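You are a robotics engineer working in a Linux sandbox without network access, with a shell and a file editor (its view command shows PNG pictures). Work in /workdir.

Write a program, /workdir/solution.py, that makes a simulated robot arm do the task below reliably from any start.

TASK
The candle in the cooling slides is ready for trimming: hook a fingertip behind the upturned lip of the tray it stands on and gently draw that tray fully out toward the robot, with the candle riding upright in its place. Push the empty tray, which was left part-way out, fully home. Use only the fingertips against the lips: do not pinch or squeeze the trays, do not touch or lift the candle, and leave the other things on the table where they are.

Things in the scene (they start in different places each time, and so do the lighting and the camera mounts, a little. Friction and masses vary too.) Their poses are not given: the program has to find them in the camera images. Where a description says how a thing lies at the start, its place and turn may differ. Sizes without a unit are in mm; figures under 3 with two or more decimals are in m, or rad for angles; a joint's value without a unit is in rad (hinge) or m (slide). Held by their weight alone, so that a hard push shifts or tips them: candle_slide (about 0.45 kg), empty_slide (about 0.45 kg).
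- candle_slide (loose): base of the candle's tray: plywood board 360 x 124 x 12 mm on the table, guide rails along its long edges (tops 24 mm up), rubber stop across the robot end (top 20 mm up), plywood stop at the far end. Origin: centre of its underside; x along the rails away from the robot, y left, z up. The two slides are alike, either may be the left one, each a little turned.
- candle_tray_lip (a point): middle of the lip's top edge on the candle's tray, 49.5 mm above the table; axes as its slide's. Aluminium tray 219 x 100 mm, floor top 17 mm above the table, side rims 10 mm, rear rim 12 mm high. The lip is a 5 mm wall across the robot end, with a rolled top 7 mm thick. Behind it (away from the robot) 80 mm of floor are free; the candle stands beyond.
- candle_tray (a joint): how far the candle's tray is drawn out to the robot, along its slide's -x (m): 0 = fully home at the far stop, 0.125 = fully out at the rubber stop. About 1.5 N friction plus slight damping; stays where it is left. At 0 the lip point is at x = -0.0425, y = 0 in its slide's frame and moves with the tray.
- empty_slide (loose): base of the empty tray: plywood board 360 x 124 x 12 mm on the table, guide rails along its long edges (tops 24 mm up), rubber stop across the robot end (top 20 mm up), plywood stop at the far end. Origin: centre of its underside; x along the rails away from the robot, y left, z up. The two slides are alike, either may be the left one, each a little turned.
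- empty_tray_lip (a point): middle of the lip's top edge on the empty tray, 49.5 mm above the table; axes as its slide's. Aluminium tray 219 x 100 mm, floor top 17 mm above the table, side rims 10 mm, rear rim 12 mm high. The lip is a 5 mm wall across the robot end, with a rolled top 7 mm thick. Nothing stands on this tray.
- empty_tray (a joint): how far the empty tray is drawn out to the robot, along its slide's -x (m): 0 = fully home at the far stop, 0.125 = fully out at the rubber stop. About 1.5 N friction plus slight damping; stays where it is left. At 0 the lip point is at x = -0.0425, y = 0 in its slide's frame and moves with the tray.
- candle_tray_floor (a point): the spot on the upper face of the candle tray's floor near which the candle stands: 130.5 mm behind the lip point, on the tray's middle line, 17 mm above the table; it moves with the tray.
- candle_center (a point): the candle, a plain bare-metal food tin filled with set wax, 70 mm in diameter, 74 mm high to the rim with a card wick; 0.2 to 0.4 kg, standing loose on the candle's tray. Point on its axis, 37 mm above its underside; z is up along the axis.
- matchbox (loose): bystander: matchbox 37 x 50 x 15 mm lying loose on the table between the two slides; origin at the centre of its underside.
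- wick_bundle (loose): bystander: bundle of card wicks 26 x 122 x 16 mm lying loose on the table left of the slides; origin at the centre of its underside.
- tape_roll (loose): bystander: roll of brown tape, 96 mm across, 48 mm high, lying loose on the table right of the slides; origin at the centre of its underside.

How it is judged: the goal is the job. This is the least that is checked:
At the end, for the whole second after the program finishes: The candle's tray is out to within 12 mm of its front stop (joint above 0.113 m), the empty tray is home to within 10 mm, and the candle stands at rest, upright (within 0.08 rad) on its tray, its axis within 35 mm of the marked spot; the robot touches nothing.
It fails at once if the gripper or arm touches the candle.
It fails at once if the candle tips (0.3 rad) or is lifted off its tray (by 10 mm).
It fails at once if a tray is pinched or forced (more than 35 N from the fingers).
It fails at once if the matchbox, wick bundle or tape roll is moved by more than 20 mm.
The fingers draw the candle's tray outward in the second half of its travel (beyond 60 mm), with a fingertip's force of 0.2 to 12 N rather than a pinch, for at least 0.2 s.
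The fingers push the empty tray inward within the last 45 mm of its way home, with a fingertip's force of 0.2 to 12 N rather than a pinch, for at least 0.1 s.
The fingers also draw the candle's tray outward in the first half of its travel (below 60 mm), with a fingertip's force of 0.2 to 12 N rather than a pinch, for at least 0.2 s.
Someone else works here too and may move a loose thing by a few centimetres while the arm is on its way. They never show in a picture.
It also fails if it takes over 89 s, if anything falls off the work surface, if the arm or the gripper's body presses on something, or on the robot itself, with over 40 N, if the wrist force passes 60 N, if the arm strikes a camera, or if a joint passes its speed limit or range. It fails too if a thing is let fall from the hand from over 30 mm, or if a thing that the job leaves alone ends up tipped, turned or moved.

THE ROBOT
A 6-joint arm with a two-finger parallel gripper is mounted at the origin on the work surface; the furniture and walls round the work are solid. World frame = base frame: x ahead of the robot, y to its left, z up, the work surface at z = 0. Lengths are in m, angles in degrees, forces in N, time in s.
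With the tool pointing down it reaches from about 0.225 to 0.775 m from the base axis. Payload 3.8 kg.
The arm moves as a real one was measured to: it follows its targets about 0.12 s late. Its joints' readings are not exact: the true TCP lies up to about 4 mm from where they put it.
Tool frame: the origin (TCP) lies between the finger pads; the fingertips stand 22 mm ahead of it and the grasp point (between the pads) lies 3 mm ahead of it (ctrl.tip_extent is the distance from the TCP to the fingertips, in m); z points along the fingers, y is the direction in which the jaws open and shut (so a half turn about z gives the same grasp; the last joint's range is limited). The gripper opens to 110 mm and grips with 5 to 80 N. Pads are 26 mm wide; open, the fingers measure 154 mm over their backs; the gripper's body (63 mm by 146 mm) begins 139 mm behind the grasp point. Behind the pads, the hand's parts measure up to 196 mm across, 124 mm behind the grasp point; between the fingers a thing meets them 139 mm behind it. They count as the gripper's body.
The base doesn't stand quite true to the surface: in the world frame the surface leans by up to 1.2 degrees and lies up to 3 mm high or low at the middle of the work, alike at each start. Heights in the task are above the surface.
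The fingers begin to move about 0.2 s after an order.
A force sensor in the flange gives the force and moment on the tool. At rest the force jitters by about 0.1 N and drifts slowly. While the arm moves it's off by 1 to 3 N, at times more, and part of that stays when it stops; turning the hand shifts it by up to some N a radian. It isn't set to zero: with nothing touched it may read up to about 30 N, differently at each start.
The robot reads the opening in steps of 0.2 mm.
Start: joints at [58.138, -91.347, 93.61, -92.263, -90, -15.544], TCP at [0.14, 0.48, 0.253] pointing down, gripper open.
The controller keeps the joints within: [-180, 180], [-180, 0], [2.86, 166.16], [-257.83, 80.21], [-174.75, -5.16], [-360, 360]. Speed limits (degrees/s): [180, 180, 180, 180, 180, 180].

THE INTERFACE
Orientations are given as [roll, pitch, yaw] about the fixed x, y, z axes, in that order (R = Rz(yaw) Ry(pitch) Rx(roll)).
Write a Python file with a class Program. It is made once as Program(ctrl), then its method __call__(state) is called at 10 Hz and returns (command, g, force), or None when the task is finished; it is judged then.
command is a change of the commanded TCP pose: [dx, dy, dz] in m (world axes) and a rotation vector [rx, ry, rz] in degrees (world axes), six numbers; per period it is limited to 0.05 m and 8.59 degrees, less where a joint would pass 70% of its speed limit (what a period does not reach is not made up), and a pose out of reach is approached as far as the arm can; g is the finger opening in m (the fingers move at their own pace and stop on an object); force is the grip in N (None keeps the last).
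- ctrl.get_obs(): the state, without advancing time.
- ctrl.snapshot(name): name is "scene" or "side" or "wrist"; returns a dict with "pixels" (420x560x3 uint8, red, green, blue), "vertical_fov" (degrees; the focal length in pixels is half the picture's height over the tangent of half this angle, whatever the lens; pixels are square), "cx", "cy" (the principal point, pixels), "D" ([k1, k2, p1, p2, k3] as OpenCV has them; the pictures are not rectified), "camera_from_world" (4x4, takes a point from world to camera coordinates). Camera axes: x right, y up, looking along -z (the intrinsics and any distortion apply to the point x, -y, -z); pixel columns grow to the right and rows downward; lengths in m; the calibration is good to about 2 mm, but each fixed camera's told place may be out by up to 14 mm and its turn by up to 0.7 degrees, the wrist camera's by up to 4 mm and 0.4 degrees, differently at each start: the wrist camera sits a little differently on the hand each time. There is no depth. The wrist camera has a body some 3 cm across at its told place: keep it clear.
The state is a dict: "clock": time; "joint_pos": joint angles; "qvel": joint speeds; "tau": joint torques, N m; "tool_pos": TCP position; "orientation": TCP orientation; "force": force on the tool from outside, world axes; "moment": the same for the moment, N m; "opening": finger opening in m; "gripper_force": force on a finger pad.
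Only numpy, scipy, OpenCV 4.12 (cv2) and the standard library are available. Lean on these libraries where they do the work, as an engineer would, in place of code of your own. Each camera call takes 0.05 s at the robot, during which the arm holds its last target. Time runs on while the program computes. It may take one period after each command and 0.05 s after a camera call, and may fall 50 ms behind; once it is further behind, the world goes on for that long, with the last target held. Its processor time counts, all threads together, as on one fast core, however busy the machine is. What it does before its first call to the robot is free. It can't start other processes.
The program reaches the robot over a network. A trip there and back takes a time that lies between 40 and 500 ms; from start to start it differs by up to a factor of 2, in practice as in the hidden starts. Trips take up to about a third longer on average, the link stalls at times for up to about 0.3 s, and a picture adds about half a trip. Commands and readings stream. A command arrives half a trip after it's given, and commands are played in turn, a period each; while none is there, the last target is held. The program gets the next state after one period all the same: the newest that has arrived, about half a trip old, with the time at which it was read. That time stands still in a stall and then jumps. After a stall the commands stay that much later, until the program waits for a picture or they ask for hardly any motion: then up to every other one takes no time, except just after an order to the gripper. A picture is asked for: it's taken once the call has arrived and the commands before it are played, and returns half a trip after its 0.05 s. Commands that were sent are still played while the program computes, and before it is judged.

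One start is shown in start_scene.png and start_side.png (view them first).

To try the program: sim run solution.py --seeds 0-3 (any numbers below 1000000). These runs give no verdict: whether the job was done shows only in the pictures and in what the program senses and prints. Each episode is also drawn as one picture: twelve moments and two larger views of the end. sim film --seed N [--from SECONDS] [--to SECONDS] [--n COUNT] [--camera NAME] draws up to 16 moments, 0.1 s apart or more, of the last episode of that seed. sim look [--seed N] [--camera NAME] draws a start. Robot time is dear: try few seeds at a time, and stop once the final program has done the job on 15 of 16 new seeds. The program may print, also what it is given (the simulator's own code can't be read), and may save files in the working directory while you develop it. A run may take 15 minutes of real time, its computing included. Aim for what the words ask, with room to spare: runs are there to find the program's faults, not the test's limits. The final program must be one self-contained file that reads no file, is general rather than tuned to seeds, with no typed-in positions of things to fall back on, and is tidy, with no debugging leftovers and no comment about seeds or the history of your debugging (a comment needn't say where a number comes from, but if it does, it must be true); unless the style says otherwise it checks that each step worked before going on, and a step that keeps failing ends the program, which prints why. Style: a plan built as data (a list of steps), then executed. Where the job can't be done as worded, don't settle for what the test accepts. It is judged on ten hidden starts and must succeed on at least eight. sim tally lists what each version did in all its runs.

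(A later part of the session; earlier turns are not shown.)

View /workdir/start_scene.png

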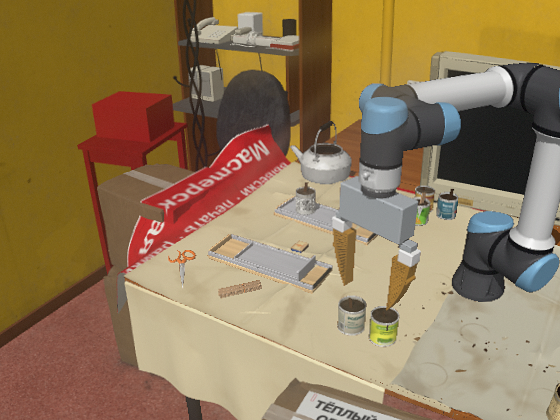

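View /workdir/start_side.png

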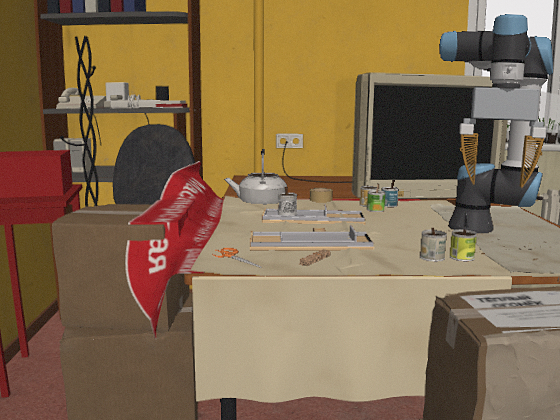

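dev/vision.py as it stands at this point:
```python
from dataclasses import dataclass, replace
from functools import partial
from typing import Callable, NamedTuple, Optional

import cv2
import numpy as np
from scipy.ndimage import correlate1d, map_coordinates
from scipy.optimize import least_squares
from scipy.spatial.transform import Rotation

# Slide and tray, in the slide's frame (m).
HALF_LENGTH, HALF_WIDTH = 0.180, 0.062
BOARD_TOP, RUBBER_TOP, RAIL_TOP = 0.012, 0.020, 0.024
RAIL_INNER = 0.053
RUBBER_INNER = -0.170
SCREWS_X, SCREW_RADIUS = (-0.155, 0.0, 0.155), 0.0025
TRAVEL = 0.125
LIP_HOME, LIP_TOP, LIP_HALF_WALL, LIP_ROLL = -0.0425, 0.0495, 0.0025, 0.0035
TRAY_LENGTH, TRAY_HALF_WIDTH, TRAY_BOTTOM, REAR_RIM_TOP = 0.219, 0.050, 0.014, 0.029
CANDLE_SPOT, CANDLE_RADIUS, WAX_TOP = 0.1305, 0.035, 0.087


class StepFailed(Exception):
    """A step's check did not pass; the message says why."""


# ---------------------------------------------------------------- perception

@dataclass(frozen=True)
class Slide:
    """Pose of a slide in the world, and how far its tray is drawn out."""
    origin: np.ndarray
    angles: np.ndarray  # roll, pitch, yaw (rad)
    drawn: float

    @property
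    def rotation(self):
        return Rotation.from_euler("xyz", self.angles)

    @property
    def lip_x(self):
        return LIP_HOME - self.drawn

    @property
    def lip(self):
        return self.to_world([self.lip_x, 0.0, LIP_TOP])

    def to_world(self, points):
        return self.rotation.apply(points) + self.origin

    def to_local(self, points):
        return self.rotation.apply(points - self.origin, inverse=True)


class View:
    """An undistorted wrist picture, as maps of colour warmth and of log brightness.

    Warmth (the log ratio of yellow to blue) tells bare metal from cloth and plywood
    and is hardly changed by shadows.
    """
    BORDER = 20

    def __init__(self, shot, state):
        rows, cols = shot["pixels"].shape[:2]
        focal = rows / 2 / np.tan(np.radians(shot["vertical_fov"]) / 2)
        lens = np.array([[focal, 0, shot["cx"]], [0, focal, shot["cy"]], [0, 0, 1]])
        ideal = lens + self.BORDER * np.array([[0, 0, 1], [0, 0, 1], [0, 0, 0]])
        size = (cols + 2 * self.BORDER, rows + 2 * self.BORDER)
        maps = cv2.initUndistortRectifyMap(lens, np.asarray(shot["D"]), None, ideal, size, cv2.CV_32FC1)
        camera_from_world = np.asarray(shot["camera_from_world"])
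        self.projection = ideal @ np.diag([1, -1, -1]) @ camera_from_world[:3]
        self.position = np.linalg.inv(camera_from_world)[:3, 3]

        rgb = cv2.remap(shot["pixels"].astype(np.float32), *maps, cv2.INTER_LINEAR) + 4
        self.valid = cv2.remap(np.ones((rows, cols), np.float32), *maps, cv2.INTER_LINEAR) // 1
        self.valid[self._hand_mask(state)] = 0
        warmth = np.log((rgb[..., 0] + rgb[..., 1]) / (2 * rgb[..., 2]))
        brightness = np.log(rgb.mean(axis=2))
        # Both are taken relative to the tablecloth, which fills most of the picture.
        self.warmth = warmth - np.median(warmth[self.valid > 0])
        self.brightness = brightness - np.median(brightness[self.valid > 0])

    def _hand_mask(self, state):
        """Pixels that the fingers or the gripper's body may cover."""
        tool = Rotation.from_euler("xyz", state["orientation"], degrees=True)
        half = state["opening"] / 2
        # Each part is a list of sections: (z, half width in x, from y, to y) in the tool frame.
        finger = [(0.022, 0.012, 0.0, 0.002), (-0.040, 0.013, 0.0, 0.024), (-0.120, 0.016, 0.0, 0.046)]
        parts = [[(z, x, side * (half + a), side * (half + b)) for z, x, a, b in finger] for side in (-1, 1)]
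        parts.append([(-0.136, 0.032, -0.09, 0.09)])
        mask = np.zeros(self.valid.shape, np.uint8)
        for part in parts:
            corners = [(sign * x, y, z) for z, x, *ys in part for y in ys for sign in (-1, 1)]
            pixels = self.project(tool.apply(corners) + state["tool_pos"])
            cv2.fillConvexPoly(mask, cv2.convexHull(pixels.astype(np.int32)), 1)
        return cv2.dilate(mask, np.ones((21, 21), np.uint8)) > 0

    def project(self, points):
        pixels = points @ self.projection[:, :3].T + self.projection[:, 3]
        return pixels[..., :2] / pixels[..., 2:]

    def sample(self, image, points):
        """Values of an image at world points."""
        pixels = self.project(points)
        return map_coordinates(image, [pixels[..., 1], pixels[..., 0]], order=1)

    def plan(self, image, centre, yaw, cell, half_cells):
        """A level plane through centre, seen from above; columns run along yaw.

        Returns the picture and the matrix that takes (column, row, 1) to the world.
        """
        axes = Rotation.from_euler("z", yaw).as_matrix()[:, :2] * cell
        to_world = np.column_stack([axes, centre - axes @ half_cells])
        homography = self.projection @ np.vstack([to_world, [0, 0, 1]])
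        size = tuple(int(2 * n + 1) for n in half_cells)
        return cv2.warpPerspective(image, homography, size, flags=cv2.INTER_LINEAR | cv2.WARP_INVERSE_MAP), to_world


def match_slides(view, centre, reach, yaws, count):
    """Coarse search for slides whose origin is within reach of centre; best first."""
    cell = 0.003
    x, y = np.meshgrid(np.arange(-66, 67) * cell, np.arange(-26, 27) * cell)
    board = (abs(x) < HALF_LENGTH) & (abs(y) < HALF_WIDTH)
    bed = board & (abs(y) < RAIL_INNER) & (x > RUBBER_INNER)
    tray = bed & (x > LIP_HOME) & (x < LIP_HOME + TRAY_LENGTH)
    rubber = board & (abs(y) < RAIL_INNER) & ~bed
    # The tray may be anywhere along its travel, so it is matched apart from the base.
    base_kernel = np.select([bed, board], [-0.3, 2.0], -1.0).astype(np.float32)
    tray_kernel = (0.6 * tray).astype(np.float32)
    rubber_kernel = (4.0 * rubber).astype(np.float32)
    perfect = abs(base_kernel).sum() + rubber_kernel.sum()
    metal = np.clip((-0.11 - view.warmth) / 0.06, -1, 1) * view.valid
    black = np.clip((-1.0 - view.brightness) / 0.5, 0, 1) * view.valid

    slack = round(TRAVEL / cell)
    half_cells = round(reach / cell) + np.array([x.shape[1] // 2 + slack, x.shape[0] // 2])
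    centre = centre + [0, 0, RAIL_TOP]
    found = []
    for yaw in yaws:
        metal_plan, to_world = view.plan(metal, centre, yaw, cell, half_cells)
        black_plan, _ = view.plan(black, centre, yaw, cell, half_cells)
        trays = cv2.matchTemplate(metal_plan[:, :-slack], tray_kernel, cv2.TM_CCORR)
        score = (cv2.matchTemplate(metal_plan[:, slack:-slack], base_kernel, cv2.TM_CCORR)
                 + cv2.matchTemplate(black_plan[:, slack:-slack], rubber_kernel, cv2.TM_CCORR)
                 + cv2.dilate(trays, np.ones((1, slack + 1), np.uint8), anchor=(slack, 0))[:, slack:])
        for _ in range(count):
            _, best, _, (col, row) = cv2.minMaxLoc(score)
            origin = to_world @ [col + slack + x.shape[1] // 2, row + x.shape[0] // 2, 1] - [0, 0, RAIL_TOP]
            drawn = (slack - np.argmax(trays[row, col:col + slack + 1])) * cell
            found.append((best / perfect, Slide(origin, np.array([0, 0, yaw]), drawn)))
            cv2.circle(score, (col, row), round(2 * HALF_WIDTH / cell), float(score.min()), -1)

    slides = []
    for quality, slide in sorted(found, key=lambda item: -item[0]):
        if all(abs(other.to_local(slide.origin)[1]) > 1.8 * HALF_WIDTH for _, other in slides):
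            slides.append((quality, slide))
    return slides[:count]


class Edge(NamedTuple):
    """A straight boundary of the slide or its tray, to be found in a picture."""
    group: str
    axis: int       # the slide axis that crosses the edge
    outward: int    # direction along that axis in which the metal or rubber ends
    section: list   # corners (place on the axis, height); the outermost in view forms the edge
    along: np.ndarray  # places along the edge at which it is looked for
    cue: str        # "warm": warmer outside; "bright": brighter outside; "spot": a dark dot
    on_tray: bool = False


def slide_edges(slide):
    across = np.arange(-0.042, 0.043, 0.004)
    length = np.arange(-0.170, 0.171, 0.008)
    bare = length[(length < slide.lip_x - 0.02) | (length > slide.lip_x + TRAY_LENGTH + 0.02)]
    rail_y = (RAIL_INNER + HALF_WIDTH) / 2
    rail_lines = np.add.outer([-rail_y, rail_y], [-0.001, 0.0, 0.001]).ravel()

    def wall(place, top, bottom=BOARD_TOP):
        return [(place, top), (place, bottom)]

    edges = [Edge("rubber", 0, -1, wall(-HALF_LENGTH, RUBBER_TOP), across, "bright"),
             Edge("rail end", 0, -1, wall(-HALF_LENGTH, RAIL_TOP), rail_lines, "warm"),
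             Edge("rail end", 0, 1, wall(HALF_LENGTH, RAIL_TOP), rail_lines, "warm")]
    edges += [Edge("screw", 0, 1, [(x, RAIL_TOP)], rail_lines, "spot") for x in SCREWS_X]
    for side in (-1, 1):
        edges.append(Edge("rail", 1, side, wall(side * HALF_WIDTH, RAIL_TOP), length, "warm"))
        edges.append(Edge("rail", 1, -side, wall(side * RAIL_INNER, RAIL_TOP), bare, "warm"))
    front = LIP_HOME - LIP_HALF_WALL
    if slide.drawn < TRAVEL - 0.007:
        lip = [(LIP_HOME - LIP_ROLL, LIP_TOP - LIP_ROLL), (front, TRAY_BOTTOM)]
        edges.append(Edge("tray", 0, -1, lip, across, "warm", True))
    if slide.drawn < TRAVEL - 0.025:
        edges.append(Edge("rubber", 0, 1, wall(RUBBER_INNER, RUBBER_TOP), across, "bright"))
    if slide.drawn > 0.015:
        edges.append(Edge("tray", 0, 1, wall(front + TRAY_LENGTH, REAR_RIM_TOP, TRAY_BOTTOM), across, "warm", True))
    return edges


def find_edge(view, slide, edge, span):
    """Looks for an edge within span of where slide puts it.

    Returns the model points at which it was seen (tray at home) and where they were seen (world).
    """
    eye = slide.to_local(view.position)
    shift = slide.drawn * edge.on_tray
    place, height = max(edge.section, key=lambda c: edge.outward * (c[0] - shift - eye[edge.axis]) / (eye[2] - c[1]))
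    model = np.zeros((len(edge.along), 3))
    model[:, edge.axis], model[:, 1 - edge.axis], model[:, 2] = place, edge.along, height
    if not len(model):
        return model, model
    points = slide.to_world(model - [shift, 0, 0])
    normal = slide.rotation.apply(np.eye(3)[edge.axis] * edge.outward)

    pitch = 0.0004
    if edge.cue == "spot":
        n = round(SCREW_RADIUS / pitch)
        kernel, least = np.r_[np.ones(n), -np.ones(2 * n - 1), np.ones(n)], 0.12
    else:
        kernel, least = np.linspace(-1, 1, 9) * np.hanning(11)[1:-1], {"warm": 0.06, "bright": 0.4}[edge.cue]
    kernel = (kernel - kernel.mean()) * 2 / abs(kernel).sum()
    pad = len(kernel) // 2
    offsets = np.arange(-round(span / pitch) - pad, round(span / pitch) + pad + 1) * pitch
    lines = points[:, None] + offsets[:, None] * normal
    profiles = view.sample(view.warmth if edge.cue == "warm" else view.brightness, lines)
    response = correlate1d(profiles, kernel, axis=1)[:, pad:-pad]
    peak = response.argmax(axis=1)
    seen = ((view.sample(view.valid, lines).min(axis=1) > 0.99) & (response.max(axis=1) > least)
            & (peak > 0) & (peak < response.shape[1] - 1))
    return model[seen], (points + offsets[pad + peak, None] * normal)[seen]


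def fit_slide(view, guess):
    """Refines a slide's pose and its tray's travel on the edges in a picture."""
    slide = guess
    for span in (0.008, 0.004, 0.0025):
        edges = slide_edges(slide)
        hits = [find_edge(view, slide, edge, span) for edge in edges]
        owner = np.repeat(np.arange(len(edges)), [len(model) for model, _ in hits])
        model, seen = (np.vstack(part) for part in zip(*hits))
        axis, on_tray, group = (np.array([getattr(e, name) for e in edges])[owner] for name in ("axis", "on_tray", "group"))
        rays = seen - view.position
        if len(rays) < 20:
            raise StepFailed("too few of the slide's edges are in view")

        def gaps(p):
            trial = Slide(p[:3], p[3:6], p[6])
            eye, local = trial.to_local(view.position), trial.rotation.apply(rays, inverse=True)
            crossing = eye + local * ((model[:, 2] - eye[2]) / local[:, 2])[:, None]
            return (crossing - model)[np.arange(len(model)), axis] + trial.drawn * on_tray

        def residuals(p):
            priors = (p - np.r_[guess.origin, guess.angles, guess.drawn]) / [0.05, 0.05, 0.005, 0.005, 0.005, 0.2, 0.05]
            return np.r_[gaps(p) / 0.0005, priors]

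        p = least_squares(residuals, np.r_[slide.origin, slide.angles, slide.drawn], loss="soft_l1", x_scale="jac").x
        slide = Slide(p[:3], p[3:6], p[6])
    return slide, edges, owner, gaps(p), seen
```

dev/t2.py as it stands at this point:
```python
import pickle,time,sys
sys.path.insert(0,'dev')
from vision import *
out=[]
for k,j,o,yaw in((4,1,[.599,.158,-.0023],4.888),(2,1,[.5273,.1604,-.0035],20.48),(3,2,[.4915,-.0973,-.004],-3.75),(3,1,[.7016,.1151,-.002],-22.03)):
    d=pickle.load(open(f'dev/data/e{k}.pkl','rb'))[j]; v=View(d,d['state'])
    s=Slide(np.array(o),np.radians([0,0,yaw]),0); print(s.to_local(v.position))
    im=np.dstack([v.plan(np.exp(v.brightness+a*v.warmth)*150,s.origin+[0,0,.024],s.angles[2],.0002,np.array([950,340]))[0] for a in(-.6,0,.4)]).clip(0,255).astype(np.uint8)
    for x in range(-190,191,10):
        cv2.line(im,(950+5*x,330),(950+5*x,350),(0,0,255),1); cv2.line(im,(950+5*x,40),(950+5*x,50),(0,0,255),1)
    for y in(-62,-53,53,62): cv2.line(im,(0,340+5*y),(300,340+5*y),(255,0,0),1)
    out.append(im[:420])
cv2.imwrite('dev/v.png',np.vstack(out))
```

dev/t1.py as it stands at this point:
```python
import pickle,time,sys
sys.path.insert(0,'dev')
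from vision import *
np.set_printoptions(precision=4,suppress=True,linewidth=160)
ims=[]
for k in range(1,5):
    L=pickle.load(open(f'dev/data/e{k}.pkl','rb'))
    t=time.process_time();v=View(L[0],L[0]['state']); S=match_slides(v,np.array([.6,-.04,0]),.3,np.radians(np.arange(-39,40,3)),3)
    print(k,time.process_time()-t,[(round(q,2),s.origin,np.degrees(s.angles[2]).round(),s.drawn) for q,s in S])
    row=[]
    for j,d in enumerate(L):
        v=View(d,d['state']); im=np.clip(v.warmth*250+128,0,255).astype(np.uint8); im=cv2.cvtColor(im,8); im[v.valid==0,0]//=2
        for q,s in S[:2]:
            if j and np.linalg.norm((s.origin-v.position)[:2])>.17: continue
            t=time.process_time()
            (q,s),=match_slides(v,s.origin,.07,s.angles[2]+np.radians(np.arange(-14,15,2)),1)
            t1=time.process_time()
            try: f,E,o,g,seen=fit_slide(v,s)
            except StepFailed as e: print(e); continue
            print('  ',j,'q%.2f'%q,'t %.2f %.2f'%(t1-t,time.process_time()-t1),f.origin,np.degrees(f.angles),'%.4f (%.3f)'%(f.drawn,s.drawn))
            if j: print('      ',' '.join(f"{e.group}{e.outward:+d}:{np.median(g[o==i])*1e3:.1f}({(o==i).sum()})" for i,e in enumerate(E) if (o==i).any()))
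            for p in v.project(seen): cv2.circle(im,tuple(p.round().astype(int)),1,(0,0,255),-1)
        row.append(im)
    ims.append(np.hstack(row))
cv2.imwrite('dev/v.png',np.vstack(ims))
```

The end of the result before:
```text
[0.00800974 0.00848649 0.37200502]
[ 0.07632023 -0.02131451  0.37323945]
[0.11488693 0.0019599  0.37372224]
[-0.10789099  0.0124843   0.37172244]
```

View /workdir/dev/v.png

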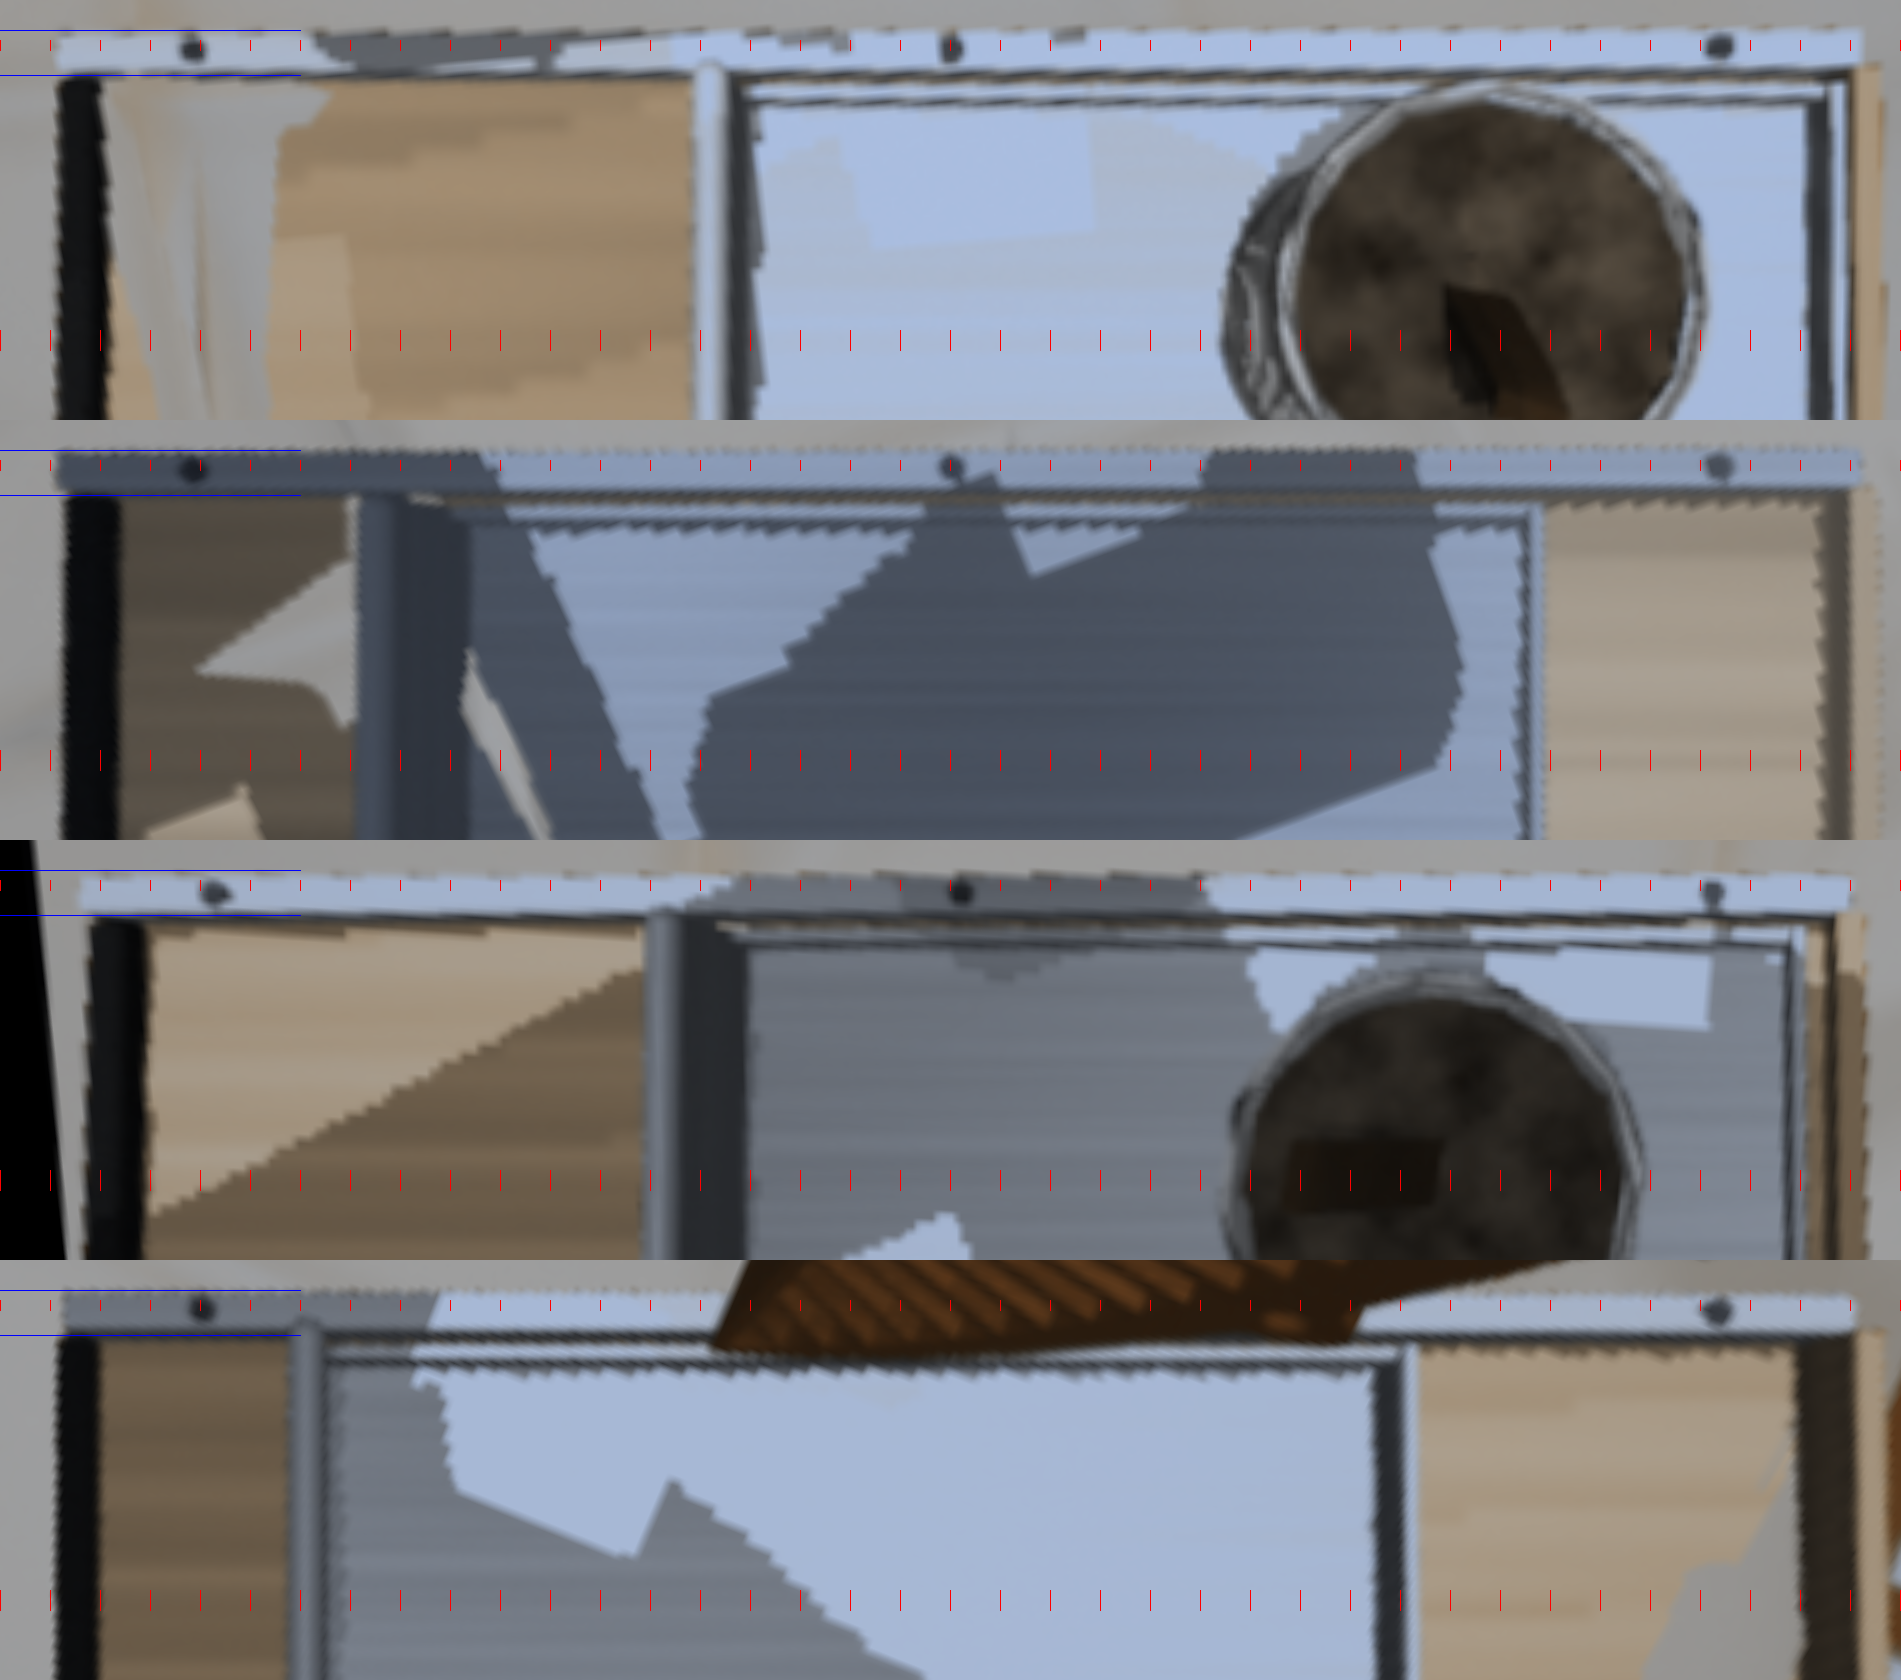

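```bash
cd /workdir; python3 - <<'E'
s=open('dev/vision.py').read()
s=s.replace("RAIL_INNER = 0.053","RAIL_INNER = 0.054").replace("RUBBER_INNER = -0.170","RUBBER_INNER = -0.172").replace("(-0.155, 0.0, 0.155)","(-0.1525, 0.0, 0.1525)")
a=s.index("def match_slides"); b=s.index("class Edge")
s=s[:a]+'''def match_slides(view, centre, reach, yaws, count):
    """Coarse search for slides within reach of centre: (match quality, slide), best first."""
    cell = 0.003
    half_kernel = np.array([66, 26])
    x, y = np.meshgrid(*(np.arange(-n, n + 1) * cell for n in half_kernel))
    board = (abs(x) < HALF_LENGTH) & (abs(y) < HALF_WIDTH)
    rails = board & (abs(y) > RAIL_INNER)
    bed = board & ~rails & (x > RUBBER_INNER)
    rubber = board & ~rails & ~bed
    tray = bed & (x > LIP_HOME) & (x < LIP_HOME + TRAY_LENGTH)
    metal = np.clip((-0.06 - view.warmth) / 0.10, 0, 1) * view.valid
    wood = np.clip((view.warmth - 0.06) / 0.10, 0, 1) * view.valid
    black = np.clip((-1.0 - view.brightness) / 0.5, 0, 1) * view.valid
    base_layers = [(metal, 2.0 * rails), (wood, 0.6 * bed), (black, 3.0 * rubber),
                   (view.valid - metal - wood, 1.0 * ~board)]
    perfect = sum(kernel.sum() for _, kernel in base_layers)

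    def correlate(image, kernel, yaw):
        plan, to_world = view.plan(image, centre + [0, 0, RAIL_TOP], yaw, cell, half_cells)
        return cv2.matchTemplate(plan, kernel.astype(np.float32), cv2.TM_CCORR), to_world

    # The tray may be anywhere along its travel, so it is matched apart from the base.
    slack = round(TRAVEL / cell)
    half_cells = round(reach / cell) + half_kernel + [slack, 0]
    found = []
    for yaw in yaws:
        trays, to_world = correlate(metal - wood, 0.6 * tray, yaw)
        score = cv2.dilate(trays, np.ones((1, slack + 1), np.uint8), anchor=(slack, 0))
        score += sum(correlate(image, kernel, yaw)[0] for image, kernel in base_layers)
        score[:, :slack] = score[:, -slack:] = 0
        for _ in range(count):
            _, best, _, (col, row) = cv2.minMaxLoc(score)
            origin = to_world @ np.r_[half_kernel + [col, row], 1] - [0, 0, RAIL_TOP]
            drawn = np.argmax(trays[row, max(col - slack, 0):col + 1][::-1]) * cell
            found.append((best / perfect, Slide(origin, np.array([0, 0, yaw]), drawn)))
            score[max(row - 40, 0):row + 40] = 0

    slides = []
    for quality, slide in sorted(found, key=lambda item: -item[0]):
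        if all(abs(other.to_local(slide.origin)[1]) > 1.8 * HALF_WIDTH for _, other in slides):
            slides.append((quality, slide))
    return slides[:count]


'''+s[b:]
s=s.replace("(0.008, 0.004, 0.0025)","(0.012, 0.005, 0.003)")
s=s.replace("[0.05, 0.05, 0.005, 0.005, 0.005, 0.2, 0.05]","[0.05, 0.05, 0.005, 0.008, 0.008, 0.2, 0.05]").replace("gaps(p) / 0.0005, priors","0.4 * np.arcsinh(gaps(p) / 0.0005), priors").replace(' loss="soft_l1",','')
open('dev/vision.py','w').write(s)
E
python3 dev/t1.py
```

```text
1 0.385609548 [(np.float64(0.91), array([ 0.6518, -0.2457,  0.    ]), np.float64(6.0), np.float64(0.054)), (np.float64(0.84), array([0.6038, 0.0414, 0.    ]), np.float64(-9.0), np.float64(0.006)), (np.float64(0.46), array([ 0.6437, -0.3781,  0.    ]), np.float64(-21.0), np.float64(0.0))]
   0 q0.92 t 0.10 0.04 [ 0.6537 -0.2512 -0.0091] [ 0.8192 -0.1495  7.3829] 0.0506 (0.054)
   0 q0.84 t 0.10 0.03 [ 0.6026  0.0443 -0.0083] [-0.146   0.0661 -8.1571] 0.0012 (0.006)
   1 q0.46 t 0.09 0.03 [ 0.6077  0.0432 -0.0029] [-0.1003 -0.0951 -8.0554] 0.0030 (0.003)
       rubber-1:-0.1(18) rail end-1:0.7(3) rail end+1:0.2(3) screw+1:0.7(3) screw+1:-0.4(3) screw+1:-0.2(3) rail+1:0.0(43) rail-1:-0.0(14) rubber+1:-2.5(9)
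   2 q0.39 t 0.10 0.03 [ 0.6681 -0.2469 -0.0027] [-0.0075  0.034   7.2   ] 0.0600 (0.060)
       rail+1:-0.0(27) rail-1:0.1(4) tray-1:0.3(1) tray+1:0.0(14)
too few of the slide's edges are in view
2 0.36220359300000027 [(np.float64(0.75), array([0.531 , 0.1649, 0.    ]), np.float64(21.0), np.float64(0.06)), (np.float64(0.65), array([ 0.6216, -0.1763,  0.    ]), np.float64(9.0), np.float64(0.117)), (np.float64(0.5), array([ 0.67 , -0.385,  0.   ]), np.float64(-21.0), np.float64(0.0))]
   0 q0.75 t 0.11 0.04 [ 0.5294  0.1679 -0.0043] [-0.0911 -0.0545 20.3877] 0.0573 (0.060)
   0 q0.65 t 0.10 0.03 [ 0.6271 -0.1811 -0.0182] [ 0.2902 -0.0827  7.939 ] 0.1149 (0.117)
   1 q0.90 t 0.11 0.04 [ 0.5282  0.1607 -0.0022] [ 0.066  -0.1402 20.4289] 0.0752 (0.078)
       rubber-1:-0.2(22) rail end-1:1.0(6) rail end+1:1.0(6) screw+1:0.4(6) screw+1:-0.4(6) screw+1:0.4(6) rail-1:0.4(43) rail+1:-0.4(11) rail+1:-0.7(43) rail-1:0.7(11) tray-1:0.0(1) rubber+1:-3.0(5)
   2 q0.45 t 0.09 0.02 [ 0.5405 -0.1952 -0.0015] [-0.0189  0.0082  7.9264] 0.0329 (0.048)
       rubber-1:-1.2(1) rail end-1:0.2(2) rail+1:0.0(41) rail-1:-0.0(10) tray-1:0.0(12) tray+1:-0.1(15)
3 0.36959749399999975 [(np.float64(0.84), array([ 0.4975, -0.1037,  0.    ]), np.float64(-3.0), np.float64(0.009000000000000001)), (np.float64(0.82), array([0.7054, 0.1091, 0.    ]), np.float64(-21.0), np.float64(0.08700000000000001)), (np.float64(0.45), array([ 0.6713, -0.4143,  0.    ]), np.float64(-39.0), np.float64(0.114))]
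   0 q0.84 t 0.11 0.03 [ 0.4948 -0.104  -0.0104] [ 0.2728  0.1777 -3.6427] 0.0062 (0.009)
   0 q0.82 t 0.10 0.06 [ 0.7065  0.1119 -0.0037] [ -0.3357  -0.0411 -22.065 ] 0.0850 (0.087)
   1 q0.68 t 0.10 0.04 [ 0.7019  0.1144 -0.0006] [  0.392   -0.5293 -21.9429] 0.0849 (0.087)
       rubber-1:0.4(22) rail end-1:2.0(6) rail end+1:-1.4(2) screw+1:2.2(6) screw+1:1.6(3) screw+1:-0.8(6) rail-1:1.3(14) rail+1:0.7(8) rail+1:-0.4(43) rail-1:0.8(10) tray-1:-0.3(22) rubber+1:-1.2(22) tray+1:0.4(22)
   2 q0.74 t 0.10 0.04 [ 0.4916 -0.0975 -0.0076] [ 0.1063  0.7667 -3.764 ] 0.0270 (0.027)
       rail end+1:0.8(6) screw+1:1.9(3) screw+1:0.2(6) screw+1:0.4(6) rail-1:0.8(43) rail+1:0.4(11) rail+1:-0.8(43) rail-1:-0.4(11) rubber+1:-0.4(22)
4 0.3695891429999998 [(np.float64(0.91), array([ 0.6494, -0.1533,  0.    ]), np.float64(18.0), np.float64(0.084)), (np.float64(0.72), array([0.6363, 0.1599, 0.    ]), np.float64(6.0), np.float64(0.036000000000000004)), (np.float64(0.42), array([ 0.6591, -0.4199,  0.    ]), np.float64(-39.0), np.float64(0.111))]
   0 q0.91 t 0.09 0.07 [ 0.6512 -0.1556 -0.0071] [ 0.4358 -0.3259 18.5187] 0.0817 (0.084)
   0 q0.73 t 0.09 0.03 [ 0.6013  0.1615 -0.0084] [-0.1366 -0.3546  4.7914] 0.0009 (0.006)
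   1 q0.78 t 0.09 0.04 [ 0.5996  0.158  -0.0007] [0.2086 0.0276 4.9523] 0.0024 (0.003)
       rubber-1:-0.1(22) rail end-1:0.9(6) rail end+1:1.3(6) screw+1:0.7(6) screw+1:-0.1(6) screw+1:0.5(6) rail-1:0.8(37) rail+1:0.0(14) rail+1:-0.4(43) rail-1:0.0(14) tray-1:0.0(22) rubber+1:-2.9(16)
   2 q0.69 t 0.10 0.03 [ 0.6531 -0.1538 -0.0042] [ 0.261  -0.0855 18.6647] 0.0811 (0.084)
       rubber-1:-0.1(9) rail end-1:0.7(3) rail end+1:0.7(6) screw+1:0.7(3) screw+1:-0.4(3) screw+1:-0.1(6) rail-1:1.1(24) rail+1:-0.4(7) rail+1:-0.1(43) rail-1:0.0(11) tray-1:-2.6(7) rubber+1:-2.9(9) tray+1:-0.0(22)
```

```bash
cd /workdir; python3 - <<'E'
s=open('dev/vision.py').read()
s='''"""Draws the candle's tray out of its cooling slide and pushes the empty tray home.

The hand comes down over a tray's lip with the jaws well apart and in line with the slide, so
that a single fingertip meets the lip: the far one to draw, the near one to push. The slides
are light, so a stroke stops short, the wrist camera measures what is left, and the fingertip
then moves the tray just that far onto its stop.
"""
'''+s
s=s.replace("from typing import Callable, NamedTuple, Optional","from typing import Callable, NamedTuple").replace("from functools import partial\n","")
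s=s.replace('''

class StepFailed''','''
# The hand's work (m, m/s, degrees/s, N).
PERIOD = 0.1
OPENING, GRIP = 0.050, 30.0
SURVEY_POSITION, SURVEY_TILT = np.array([0.41, -0.04, 0.50]), 13.0
SEARCH_REACH = 0.32
TIP_CLEAR, TIP_HOVER, TIP_WORK = 0.160, 0.070, 0.033  # fingertip heights above the table
FINGER_ROOM = OPENING / 2 + 0.025  # what the far finger needs behind the lip
FAST, APPROACH, GENTLE, CREEP, TURN_RATE = 0.35, 0.12, 0.045, 0.012, 60.0
STOP_SHORT, OVERTRAVEL, TOLERANCE = 0.010, 0.0005, 0.003
FORCE_LIMIT = 12.0
TRIES, LAST_RETRY_TIME = 3, 70.0


class StepFailed''')
s=s.replace("as maps of colour warmth and of log brightness","as maps of colour warmth and of brightness")
s=s.replace("brightness = np.log(rgb.mean(axis=2))","brightness = rgb.mean(axis=2)").replace("brightness - np.median","brightness / np.median")
s=s.replace("np.clip((-1.0 - view.brightness) / 0.5, 0, 1)","np.clip((0.35 - view.brightness) / 0.12, 0, 1)")
s=s.replace('''    perfect = sum(''','''    # A match counts for a pose, a mismatch against it, and a hidden pixel not at all.
    base_layers = [(2 * image - view.valid, kernel) for image, kernel in base_layers]
    perfect = sum(''').replace("correlate(metal - wood, 0.6 * tray, yaw)","correlate(2 * (metal - wood), 0.6 * tray, yaw)")
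s=s.replace("score[:, :slack] = score[:, -slack:] = 0","score[:, :slack] = score[:, -slack:] = -perfect").replace("row + 40] = 0","row + 40] = -perfect")
s=s.replace('''    if slide.drawn < TRAVEL - 0.025:
        edges.append(Edge("rubber", 0, 1, wall(RUBBER_INNER, RUBBER_TOP), across, "bright"))
''','')
s=s.replace('Edge("rubber"','Edge("end"').replace('Edge("rail end"','Edge("end"').replace('Edge("screw"','Edge("end"')
s=s.replace('np.ones(n)], 0.12','np.ones(n)], 0.05').replace('"bright": 0.4','"bright": 0.15')
s=s.replace("slide.drawn < TRAVEL - 0.007","slide.drawn < TRAVEL - 0.002")
a=s.index("def fit_slide")
s=s[:a]+'''def fit_slide(view, guess):
    """Refines a slide's pose and its tray's travel on the edges in a picture."""
    prior = np.r_[guess.origin, guess.angles, guess.drawn]
    prior_spread = np.array([0.05, 0.05, 0.004, 0.008, 0.008, 0.2, 0.05])
    slide = guess
    for span in (0.014, 0.005, 0.003):
        edges = slide_edges(slide)
        hits = [find_edge(view, slide, edge, span) for edge in edges]
        owners = [edge for edge, (model, _) in zip(edges, hits) for _ in model]
        if not owners:
            raise StepFailed("the slide is not where it was expected")
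        model, seen = (np.vstack(part) for part in zip(*hits))
        axis, group = np.array([e.axis for e in owners]), np.array([e.group for e in owners])

        def gaps(p):
            trial = Slide(p[:3], p[3:6], p[6])
            eye = trial.to_local(view.position)
            rays = trial.to_local(seen) - eye
            crossing = eye + rays * ((model[:, 2] - eye[2]) / rays[:, 2])[:, None]
            return (crossing - model)[np.arange(len(model)), axis] + trial.drawn * (group == "tray")

        def residuals(p):
            return np.r_[0.4 * np.arcsinh(gaps(p) / 0.0005), (p - prior) / prior_spread]

        p = least_squares(residuals, np.r_[slide.origin, slide.angles, slide.drawn], x_scale=prior_spread).x
        slide = Slide(p[:3], p[3:6], p[6])

    agreeing = group[abs(gaps(p)) < 0.0015]
    DEBUG.update(edges=edges, owners=owners, gaps=gaps(p), seen=seen, slide=slide)
    for name, least in (("rail", 20), ("end", 4), ("tray", 5)):
        if np.count_nonzero(agreeing == name) < least:
            raise StepFailed(f"the slide's {name} edges are not where they were expected")
    return slide
DEBUG = {}


def find_candle(view, slide):
    """The candle's offset (x, y) from its spot on the tray, or None if no candle stands there."""
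    cell, half_cells = 0.002, np.array([45, 28])
    wax = (view.warmth > -0.05) * np.clip((0.6 - view.brightness) / 0.15, 0, 1) * view.valid
    spot = slide.to_world([slide.lip_x + CANDLE_SPOT, 0, WAX_TOP])
    plan, _ = view.plan(wax.astype(np.float32), spot, slide.angles[2], cell, half_cells)
    radius = round((CANDLE_RADIUS - 0.003) / cell)
    disc = cv2.getStructuringElement(cv2.MORPH_ELLIPSE, (2 * radius + 1,) * 2).astype(np.float32)
    _, filled, _, corner = cv2.minMaxLoc(cv2.matchTemplate(plan, disc / disc.sum(), cv2.TM_CCORR))
    DEBUG.update(filled=filled)
    return (np.add(corner, radius) - half_cells) * cell if filled > 0.55 else None


# -------------------------------------------------------------------- motion

def hand_rotation(yaw):
    """Fingers down, jaws in line with a slide of this yaw (rad), the camera on its left."""
    return Rotation.from_euler("xyz", [np.pi, 0, yaw - np.pi / 2])


class Arm:
    """Smooth straight-line moves; each is a generator that yields one command a period."""

    def __init__(self, ctrl):
        self.ctrl = ctrl
        self.state = ctrl.get_obs()
        self.position = np.array(self.state["tool_pos"])  # the commanded pose
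        self.rotation = Rotation.from_euler("xyz", self.state["orientation"], degrees=True)

    def tcp_over(self, tip):
        """The TCP position that puts the fingertips, pointing down, at a point."""
        return tip + [0, 0, self.ctrl.tip_extent]

    def move(self, position, rotation=None, speed=FAST, guarded=False, settle=True):
        """Moves at up to speed; a guarded move gives up when it meets a force above the limit."""
        shift = position - self.position
        turn = np.zeros(3) if rotation is None else (rotation * self.rotation.inv()).as_rotvec(degrees=True)
        duration = np.pi / 2 * max(np.linalg.norm(shift) / speed, np.linalg.norm(turn) / TURN_RATE)
        periods = max(int(np.ceil(duration / PERIOD)), 5)
        unloaded = np.array(self.state["force"])
        for share in -np.diff(np.cos(np.linspace(0, np.pi, periods + 1))) / 2:
            load = np.linalg.norm(self.state["force"] - unloaded)
            if guarded and load > FORCE_LIMIT:
                raise StepFailed(f"the fingers met {load:.0f} N")
            self.position = self.position + share * shift
            self.rotation = Rotation.from_rotvec(share * turn, degrees=True) * self.rotation
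            yield np.r_[share * shift, share * turn], OPENING, GRIP
        if settle:
            yield from self.settle()

    def settle(self):
        """Waits until the readings show the arm at rest on its target, with the jaws set."""
        for _ in range(30):
            if (np.linalg.norm(self.state["tool_pos"] - self.position) < 0.0005
                    and np.abs(self.state["qvel"]).max() < 0.6 and abs(self.state["opening"] - OPENING) < 0.003):
                return
            yield np.zeros(6), OPENING, GRIP
        self.position = np.array(self.state["tool_pos"])
        self.rotation = Rotation.from_euler("xyz", self.state["orientation"], degrees=True)
        raise StepFailed("the arm did not reach its target")

    def look(self):
        return View(self.ctrl.snapshot("wrist"), self.state)


# ---------------------------------------------------------------------- plan

@dataclass
class Tray:
    """One tray's job, and what is known about it so far."""
    name: str
    goal: float
    has_candle: bool
    slide: Slide = None
    candle: np.ndarray = None
    done: bool = False

    @property
    def direction(self):
        """The way the tray has to go along its slide's x."""
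        return -1.0 if self.goal > 0 else 1.0

    @property
    def left(self):
        """How far the tray still has to go."""
        return (self.slide.drawn - self.goal) * self.direction


class Step(NamedTuple):
    name: str
    action: Callable
    tray: Tray
    retry_from: str


class Program:
    def __init__(self, ctrl):
        self.arm = Arm(ctrl)
        self.trays = [Tray("candle's tray", TRAVEL, True), Tray("empty tray", 0.0, False)]
        self.release = np.zeros(3)  # the move that takes the fingertip off a lip
        self.plan = [Step("find the slides", self.survey, None, "find the slides")]
        for tray in self.trays:
            inspect = f"inspect the {tray.name}"
            self.plan += [
                Step(inspect, self.inspect, tray, "find the slides"),
                Step(f"hover over the {tray.name}", self.hover, tray, inspect),
                Step(f"lower a fingertip beside the lip of the {tray.name}", self.lower, tray, inspect),
                Step(f"slide the {tray.name}", self.stroke, tray, inspect),
                Step(f"bring the {tray.name} onto its stop", self.seat, tray, inspect),
                Step(f"check the {tray.name}", self.verify, tray, inspect),
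            ]
        self.commands = self.execute()

    def __call__(self, state):
        self.arm.state = state
        return next(self.commands, None)

    def execute(self):
        """Runs the plan. After a failed step the hand backs off and resumes at an earlier one."""
        names = [step.name for step in self.plan]
        failures = dict.fromkeys(names, 0)
        index = 0
        while index < len(self.plan):
            step = self.plan[index]
            index += 1
            if step.tray and step.tray.done:
                continue
            try:
                yield from step.action(step.tray)
            except StepFailed as reason:
                failures[step.name] += 1
                print(f"Could not {step.name}: {reason}.")
                yield from self.withdraw()
                if failures[step.name] >= TRIES or self.arm.state["clock"] > LAST_RETRY_TIME:
                    print("Giving up: " + ("it keeps failing." if failures[step.name] >= TRIES else "no time is left."))
                    return
                index = names.index(step.retry_from)
        print("Done: the candle's tray is out and the empty tray is home.")

    def survey(self, _):
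        """Finds both slides from high up, and which of them carries the candle."""
        rotation = Rotation.from_euler("xyz", [180, SURVEY_TILT, 180], degrees=True)
        yield from self.arm.move(SURVEY_POSITION, rotation)
        view = self.arm.look()
        ahead = SURVEY_POSITION * [1, 1, 0] + [0.2, 0, 0]
        matches = match_slides(view, ahead, SEARCH_REACH, np.radians(np.arange(-39, 40, 3)), 2)
        slides = [slide for quality, slide in matches if quality > 0.25]
        carries = [find_candle(view, slide) is not None for slide in slides]
        if sorted(carries) != [False, True]:
            raise StepFailed(f"saw {len(slides)} slides and {sum(carries)} candles")
        for tray in self.trays:
            tray.slide = slides[carries.index(tray.has_candle)]

    def inspect(self, tray):
        """Measures the slide from just above; it may have been moved since it was last seen."""
        for _ in range(3):
            last = tray.slide
            view = yield from self.look_down_on(last)
            yaws = last.angles[2] + np.radians(np.arange(-15, 16, 2.5))
            [(_, coarse)] = match_slides(view, last.origin * [1, 1, 0], 0.075, yaws, 1)
            tray.slide = coarse
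            if np.linalg.norm(coarse.origin - last.origin) < 0.025:
                break
        tray.slide = fit_slide(view, coarse)
        tray.candle = find_candle(view, tray.slide)
        if (tray.candle is not None) != tray.has_candle:
            raise StepFailed("this is not the right slide")
        if tray.has_candle and CANDLE_SPOT + tray.candle[0] - CANDLE_RADIUS < FINGER_ROOM:
            raise StepFailed("the candle leaves no room for a finger")
        tray.done = tray.left < TOLERANCE

    def hover(self, tray):
        """Stops just above the lip and makes sure that it is still there."""
        yield from self.move_tips(tray.slide, tray.slide.lip_x, TIP_HOVER, APPROACH)
        self.remeasure(tray, 0.006)

    def lower(self, tray):
        """Brings the fingertips down on either side of the lip, clear of it."""
        yield from self.move_tips(tray.slide, tray.slide.lip_x, TIP_WORK, GENTLE)
        self.remeasure(tray, 0.006)

    def stroke(self, tray):
        """Takes the tray with one fingertip to just short of its stop."""
        slide = tray.slide
        expected = replace(slide, drawn=slide.drawn - tray.direction * max(tray.left - STOP_SHORT, 0))
        free_play = OPENING / 2 - LIP_ROLL
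        self.release = slide.rotation.apply([-tray.direction * free_play / 2, 0, 0])
        yield from self.move_tips(slide, expected.lip_x + tray.direction * free_play, TIP_WORK, GENTLE)
        tray.slide = expected
        self.remeasure(tray, 0.010)

    def seat(self, tray):
        """Moves the tray on by what the last picture showed to be left."""
        way = tray.slide.rotation.apply([tray.direction * (tray.left + OVERTRAVEL), 0, 0])
        yield from self.arm.move(self.arm.position + way, speed=CREEP, guarded=True)
        tray.slide = replace(tray.slide, drawn=tray.goal)

    def verify(self, tray):
        """Lets go, and checks from above that the tray is on its stop and the candle in its place."""
        yield from self.withdraw()
        view = yield from self.look_down_on(tray.slide)
        tray.slide = fit_slide(view, tray.slide)
        if tray.left > TOLERANCE:
            raise StepFailed(f"it is {tray.left * 1000:.0f} mm short of its stop")
        if tray.has_candle:
            candle = find_candle(view, tray.slide)
            if candle is None or np.linalg.norm(candle - tray.candle) > 0.012:
                raise StepFailed("the candle is not where it stood on the tray")
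        tray.done = True
        print(f"The {tray.name} is measured at {tray.slide.drawn * 1000:.1f} mm out.")

    def withdraw(self):
        """Takes the fingertip off the lip, then lifts the hand clear of everything."""
        if self.release.any():
            release, self.release = self.release, np.zeros(3)
            yield from self.arm.move(self.arm.position + release, speed=GENTLE, settle=False)
        clear = self.arm.tcp_over(np.r_[self.arm.position[:2], TIP_CLEAR])
        if self.arm.position[2] < clear[2]:
            yield from self.arm.move(clear, speed=2 * APPROACH, settle=False)

    def look_down_on(self, slide):
        """Takes a picture from where the fingers hide none of the slide."""
        tips = slide.to_world([-0.05, -0.06, TIP_CLEAR])
        yield from self.arm.move(self.arm.tcp_over(tips), hand_rotation(slide.angles[2]))
        return self.arm.look()

    def move_tips(self, slide, x, height, speed):
        """Moves the point between the fingertips to a place on the slide's middle line."""
        position = self.arm.tcp_over(slide.to_world([x, 0, height]))
        yield from self.arm.move(position, hand_rotation(slide.angles[2]), speed, guarded=True)

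    def remeasure(self, tray, allowed):
        """Updates the slide from a new picture; fails if the lip is not where it should be."""
        expected = tray.slide
        tray.slide = fit_slide(self.arm.look(), expected)
        error = np.linalg.norm((tray.slide.lip - expected.lip)[:2])
        if error > allowed:
            raise StepFailed(f"the lip is {error * 1000:.0f} mm from where it should be")
'''
s=s.replace('''    on_tray: bool = False
''','').replace(', "warm", True))',', "warm"))').replace("slide.drawn * edge.on_tray",'slide.drawn * (edge.group == "tray")')
s=s.replace('''    group: str
''','''    group: str      # what it fixes: the base across ("rail") or along ("end"), or the "tray"
''')
open('solution.py','w').write(s)
E
cat > dev/mk.py <<'E'
# builds dev/logged.py = solution + logging
s=open('/workdir/solution.py').read()
s+='''

import pickle, os
_P=Program; _fit=fit_slide
def fit_slide(view,guess):
    r=_fit(view,guess); print('   fit',(r.origin*1e3).round(1),np.degrees(r.angles).round(2),'q %.1f (exp %.1f)'%(r.drawn*1e3,guess.drawn*1e3)); LOG['shots'][-1].update(guess=(guess.origin,guess.angles,guess.drawn)); return r
LOG=dict(shots=[],states=[])
class C:
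    def __init__(s,c): s.c=c; s.tip_extent=c.tip_extent; s.get_obs=c.get_obs
    def snapshot(s,n):
        d=s.c.snapshot(n); LOG['shots'].append(dict(d,state=s.p.arm.state,step=s.p.cur)); return d
class Program(_P):
    def __init__(s,c):
        c=C(c); c.p=s; super().__init__(c); s.cur=''
        def wrap(st):
            def f(t):
                s.cur=st.action.__name__+(':'+t.name[:5] if t else ''); print('%.1f'%s.arm.state['clock'],s.cur,end=' '); yield from st.action(t)
            return st._replace(action=f)
        s.plan=[wrap(x) for x in s.plan]
    def __call__(s,st):
        r=super().__call__(st); LOG['states'].append(dict(st,step=s.cur,cmd=s.arm.position))
        if r is None:
            k=len(os.listdir('/workdir/dev/data')); pickle.dump(LOG,open(f'/workdir/dev/data/r{k}.pkl','wb')); print('log',k)
        return r
'''
open('/workdir/dev/logged.py','w').write(s)
E
cat > dev/t3.py <<'E'
import pickle,time,sys
sys.path.insert(0,'.')
from solution import *
np.set_printoptions(precision=4,suppress=True,linewidth=160)
for k in range(1,5):
    L=pickle.load(open(f'dev/data/e{k}.pkl','rb'))
    t=time.process_time();v=View(L[0],L[0]['state']); S=match_slides(v,np.array([.61,-.04,0]),.32,np.radians(np.arange(-39,40,3)),3)
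    print(k,time.process_time()-t)
    for q,s in S: print('  ',round(q,2),s.origin,np.degrees(s.angles[2]).round(),s.drawn,find_candle(v,s),DEBUG['filled'])
    for j,d in enumerate(L[1:]):
        v=View(d,d['state'])
        for q,s in S[:2]:
            if np.linalg.norm((s.origin-v.position)[:2])>.14: continue
            (q,s),=match_slides(v,s.origin,.07,s.angles[2]+np.radians(np.arange(-15,16,2.5)),1)
            try: f=fit_slide(v,s)
            except StepFailed as e: print(e); f=DEBUG['slide']
            print('      ',j,'q%.2f'%q,f.origin,np.degrees(f.angles),'%.4f (%.3f)'%(f.drawn,s.drawn),find_candle(v,f),DEBUG['filled'])
            g=DEBUG['gaps']
            print('          ',' '.join(f"{e.group}{e.outward:+d}:{np.median(g[m])*1e3:.1f}({m.sum()})" for e in DEBUG['edges'] if (m:=np.array([o is e for o in DEBUG['owners']])).any()))
E
python3 dev/t3.py; python3 -c "
from scipy.spatial.transform import Rotation as R
print(R.from_euler('xyz',[180,13,180],degrees=True).apply([0,0,1]),(R.from_euler('y',-12,degrees=True)*R.from_euler('xyz',[180,0,180],degrees=True)).apply([0,0,1]))"
```

```text
1 0.4006472280000001
   0.84 [ 0.6528 -0.2467  0.    ] 6.0 0.054 None 0.0008332292200066149
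   0.73 [0.6019 0.0433 0.    ] -9.0 0.003 [ 0.006 -0.002] 0.8144272565841675
   0.09 [ 0.8075 -0.4417  0.    ] -18.0 0.126 [-0.046 -0.024] 1.0
the slide's tray edges are not where they were expected
       0 q0.40 [ 0.6077  0.0432 -0.0026] [-0.085  -0.1473 -8.0471] 0.0030 (0.003) None 0.013935286551713943
           end-1:0.0(18) end-1:0.8(3) end+1:0.2(3) end+1:0.8(3) end+1:-0.5(3) end+1:-0.2(3) rail+1:-0.0(43) rail-1:0.0(14)
2 0.39525227399999996
   0.67 [0.5315 0.1645 0.    ] 21.0 0.06 None 0.0
   0.55 [ 0.5156 -0.1916  0.    ] 9.0 0.009000000000000001 [-0.006  0.   ] 0.7151849865913391
   0.12 [ 0.8022 -0.4351  0.    ] -21.0 0.123 [-0.036 -0.024] 1.0
       0 q0.82 [ 0.5284  0.1607 -0.0013] [ 0.0893 -0.1349 20.4175] 0.0599 (0.078) None 0.011172722093760967
           end-1:-0.4(22) end-1:1.4(6) end+1:0.5(6) end+1:1.0(6) end+1:-0.4(6) end+1:-0.2(6) rail-1:0.4(43) rail+1:0.0(10) rail+1:-0.8(43) rail-1:0.0(10) tray-1:-0.8(22) tray+1:2.8(22)
       1 q0.45 [ 0.5112 -0.1995 -0.0074] [0.1022 0.0845 7.9827] 0.0061 (0.012) [-0.004  0.002] 0.7085164785385132
           end-1:-0.0(22) end-1:1.2(3) end+1:0.7(3) end+1:0.4(3) end+1:-0.5(3) end+1:-0.1(3) rail-1:0.7(8) rail+1:-0.1(43) rail-1:0.0(12) tray-1:0.0(12)
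3 0.3971489270000004
   0.7 [ 0.4955 -0.1031  0.    ] -3.0 0.009000000000000001 [0.018 0.   ] 0.85158371925354
   0.68 [0.706  0.1095 0.    ] -21.0 0.08700000000000001 None 0.007949210703372955
   0.06 [ 0.2814 -0.2331  0.    ] -3.0 0.108 None 0.0
       0 q0.52 [ 0.7018  0.1144 -0.0006] [  0.3959  -0.5363 -21.9343] 0.0848 (0.084) None 0.027178442105650902
           end-1:-0.0(22) end-1:2.0(6) end+1:-1.4(2) end+1:2.4(6) end+1:1.6(3) end+1:-0.7(6) rail-1:1.3(14) rail+1:0.7(8) rail+1:-0.4(43) rail-1:0.8(10) tray-1:-0.3(22) tray+1:0.4(22)
       1 q0.53 [ 0.492  -0.0975 -0.0091] [ 0.3218  0.1948 -3.7226] 0.0077 (0.024) [0.018 0.002] 0.9601957201957703
           end-1:-0.6(13) end-1:1.3(3) end+1:0.5(6) end+1:0.6(6) end+1:-0.3(6) end+1:0.0(6) rail-1:0.5(43) rail+1:-0.2(13) rail+1:-0.5(43) rail-1:0.3(13) tray-1:-0.0(22)
4 0.41312917299999974
   0.83 [ 0.6499 -0.1532  0.    ] 18.0 0.084 None 0.00900910422205925
   0.57 [0.6042 0.1585 0.    ] 6.0 0.006 [ 0.    -0.006] 0.8905075788497925
   0.04 [0.2575 0.2427 0.    ] 6.0 0.126 None 0.0
       0 q0.57 [ 0.5996  0.158  -0.0007] [0.1421 0.0022 4.941 ] 0.0024 (0.003) [ 0.004 -0.004] 0.9330662488937378
           end-1:-0.5(22) end-1:0.9(6) end+1:1.4(6) end+1:0.8(6) end+1:-0.4(6) end+1:0.6(6) rail-1:0.8(37) rail+1:-0.0(14) rail+1:-0.4(43) rail-1:0.0(14) tray-1:0.0(22)
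       1 q0.58 [ 0.653  -0.1538 -0.004 ] [ 0.2319 -0.0796 18.6697] 0.0811 (0.087) None 0.0036335247568786144
           end-1:-0.4(9) end-1:1.2(3) end+1:0.5(6) end+1:0.8(3) end+1:-0.4(3) end+1:-0.1(6) rail-1:1.2(24) rail+1:-0.4(7) rail+1:-0.0(43) rail-1:0.0(11) tray-1:-2.6(7) tray+1:-0.1(22)
[ 2.24951054e-01  9.49161210e-17 -9.74370065e-01] [ 2.07911691e-01  1.22464680e-16 -9.78147601e-01]
```

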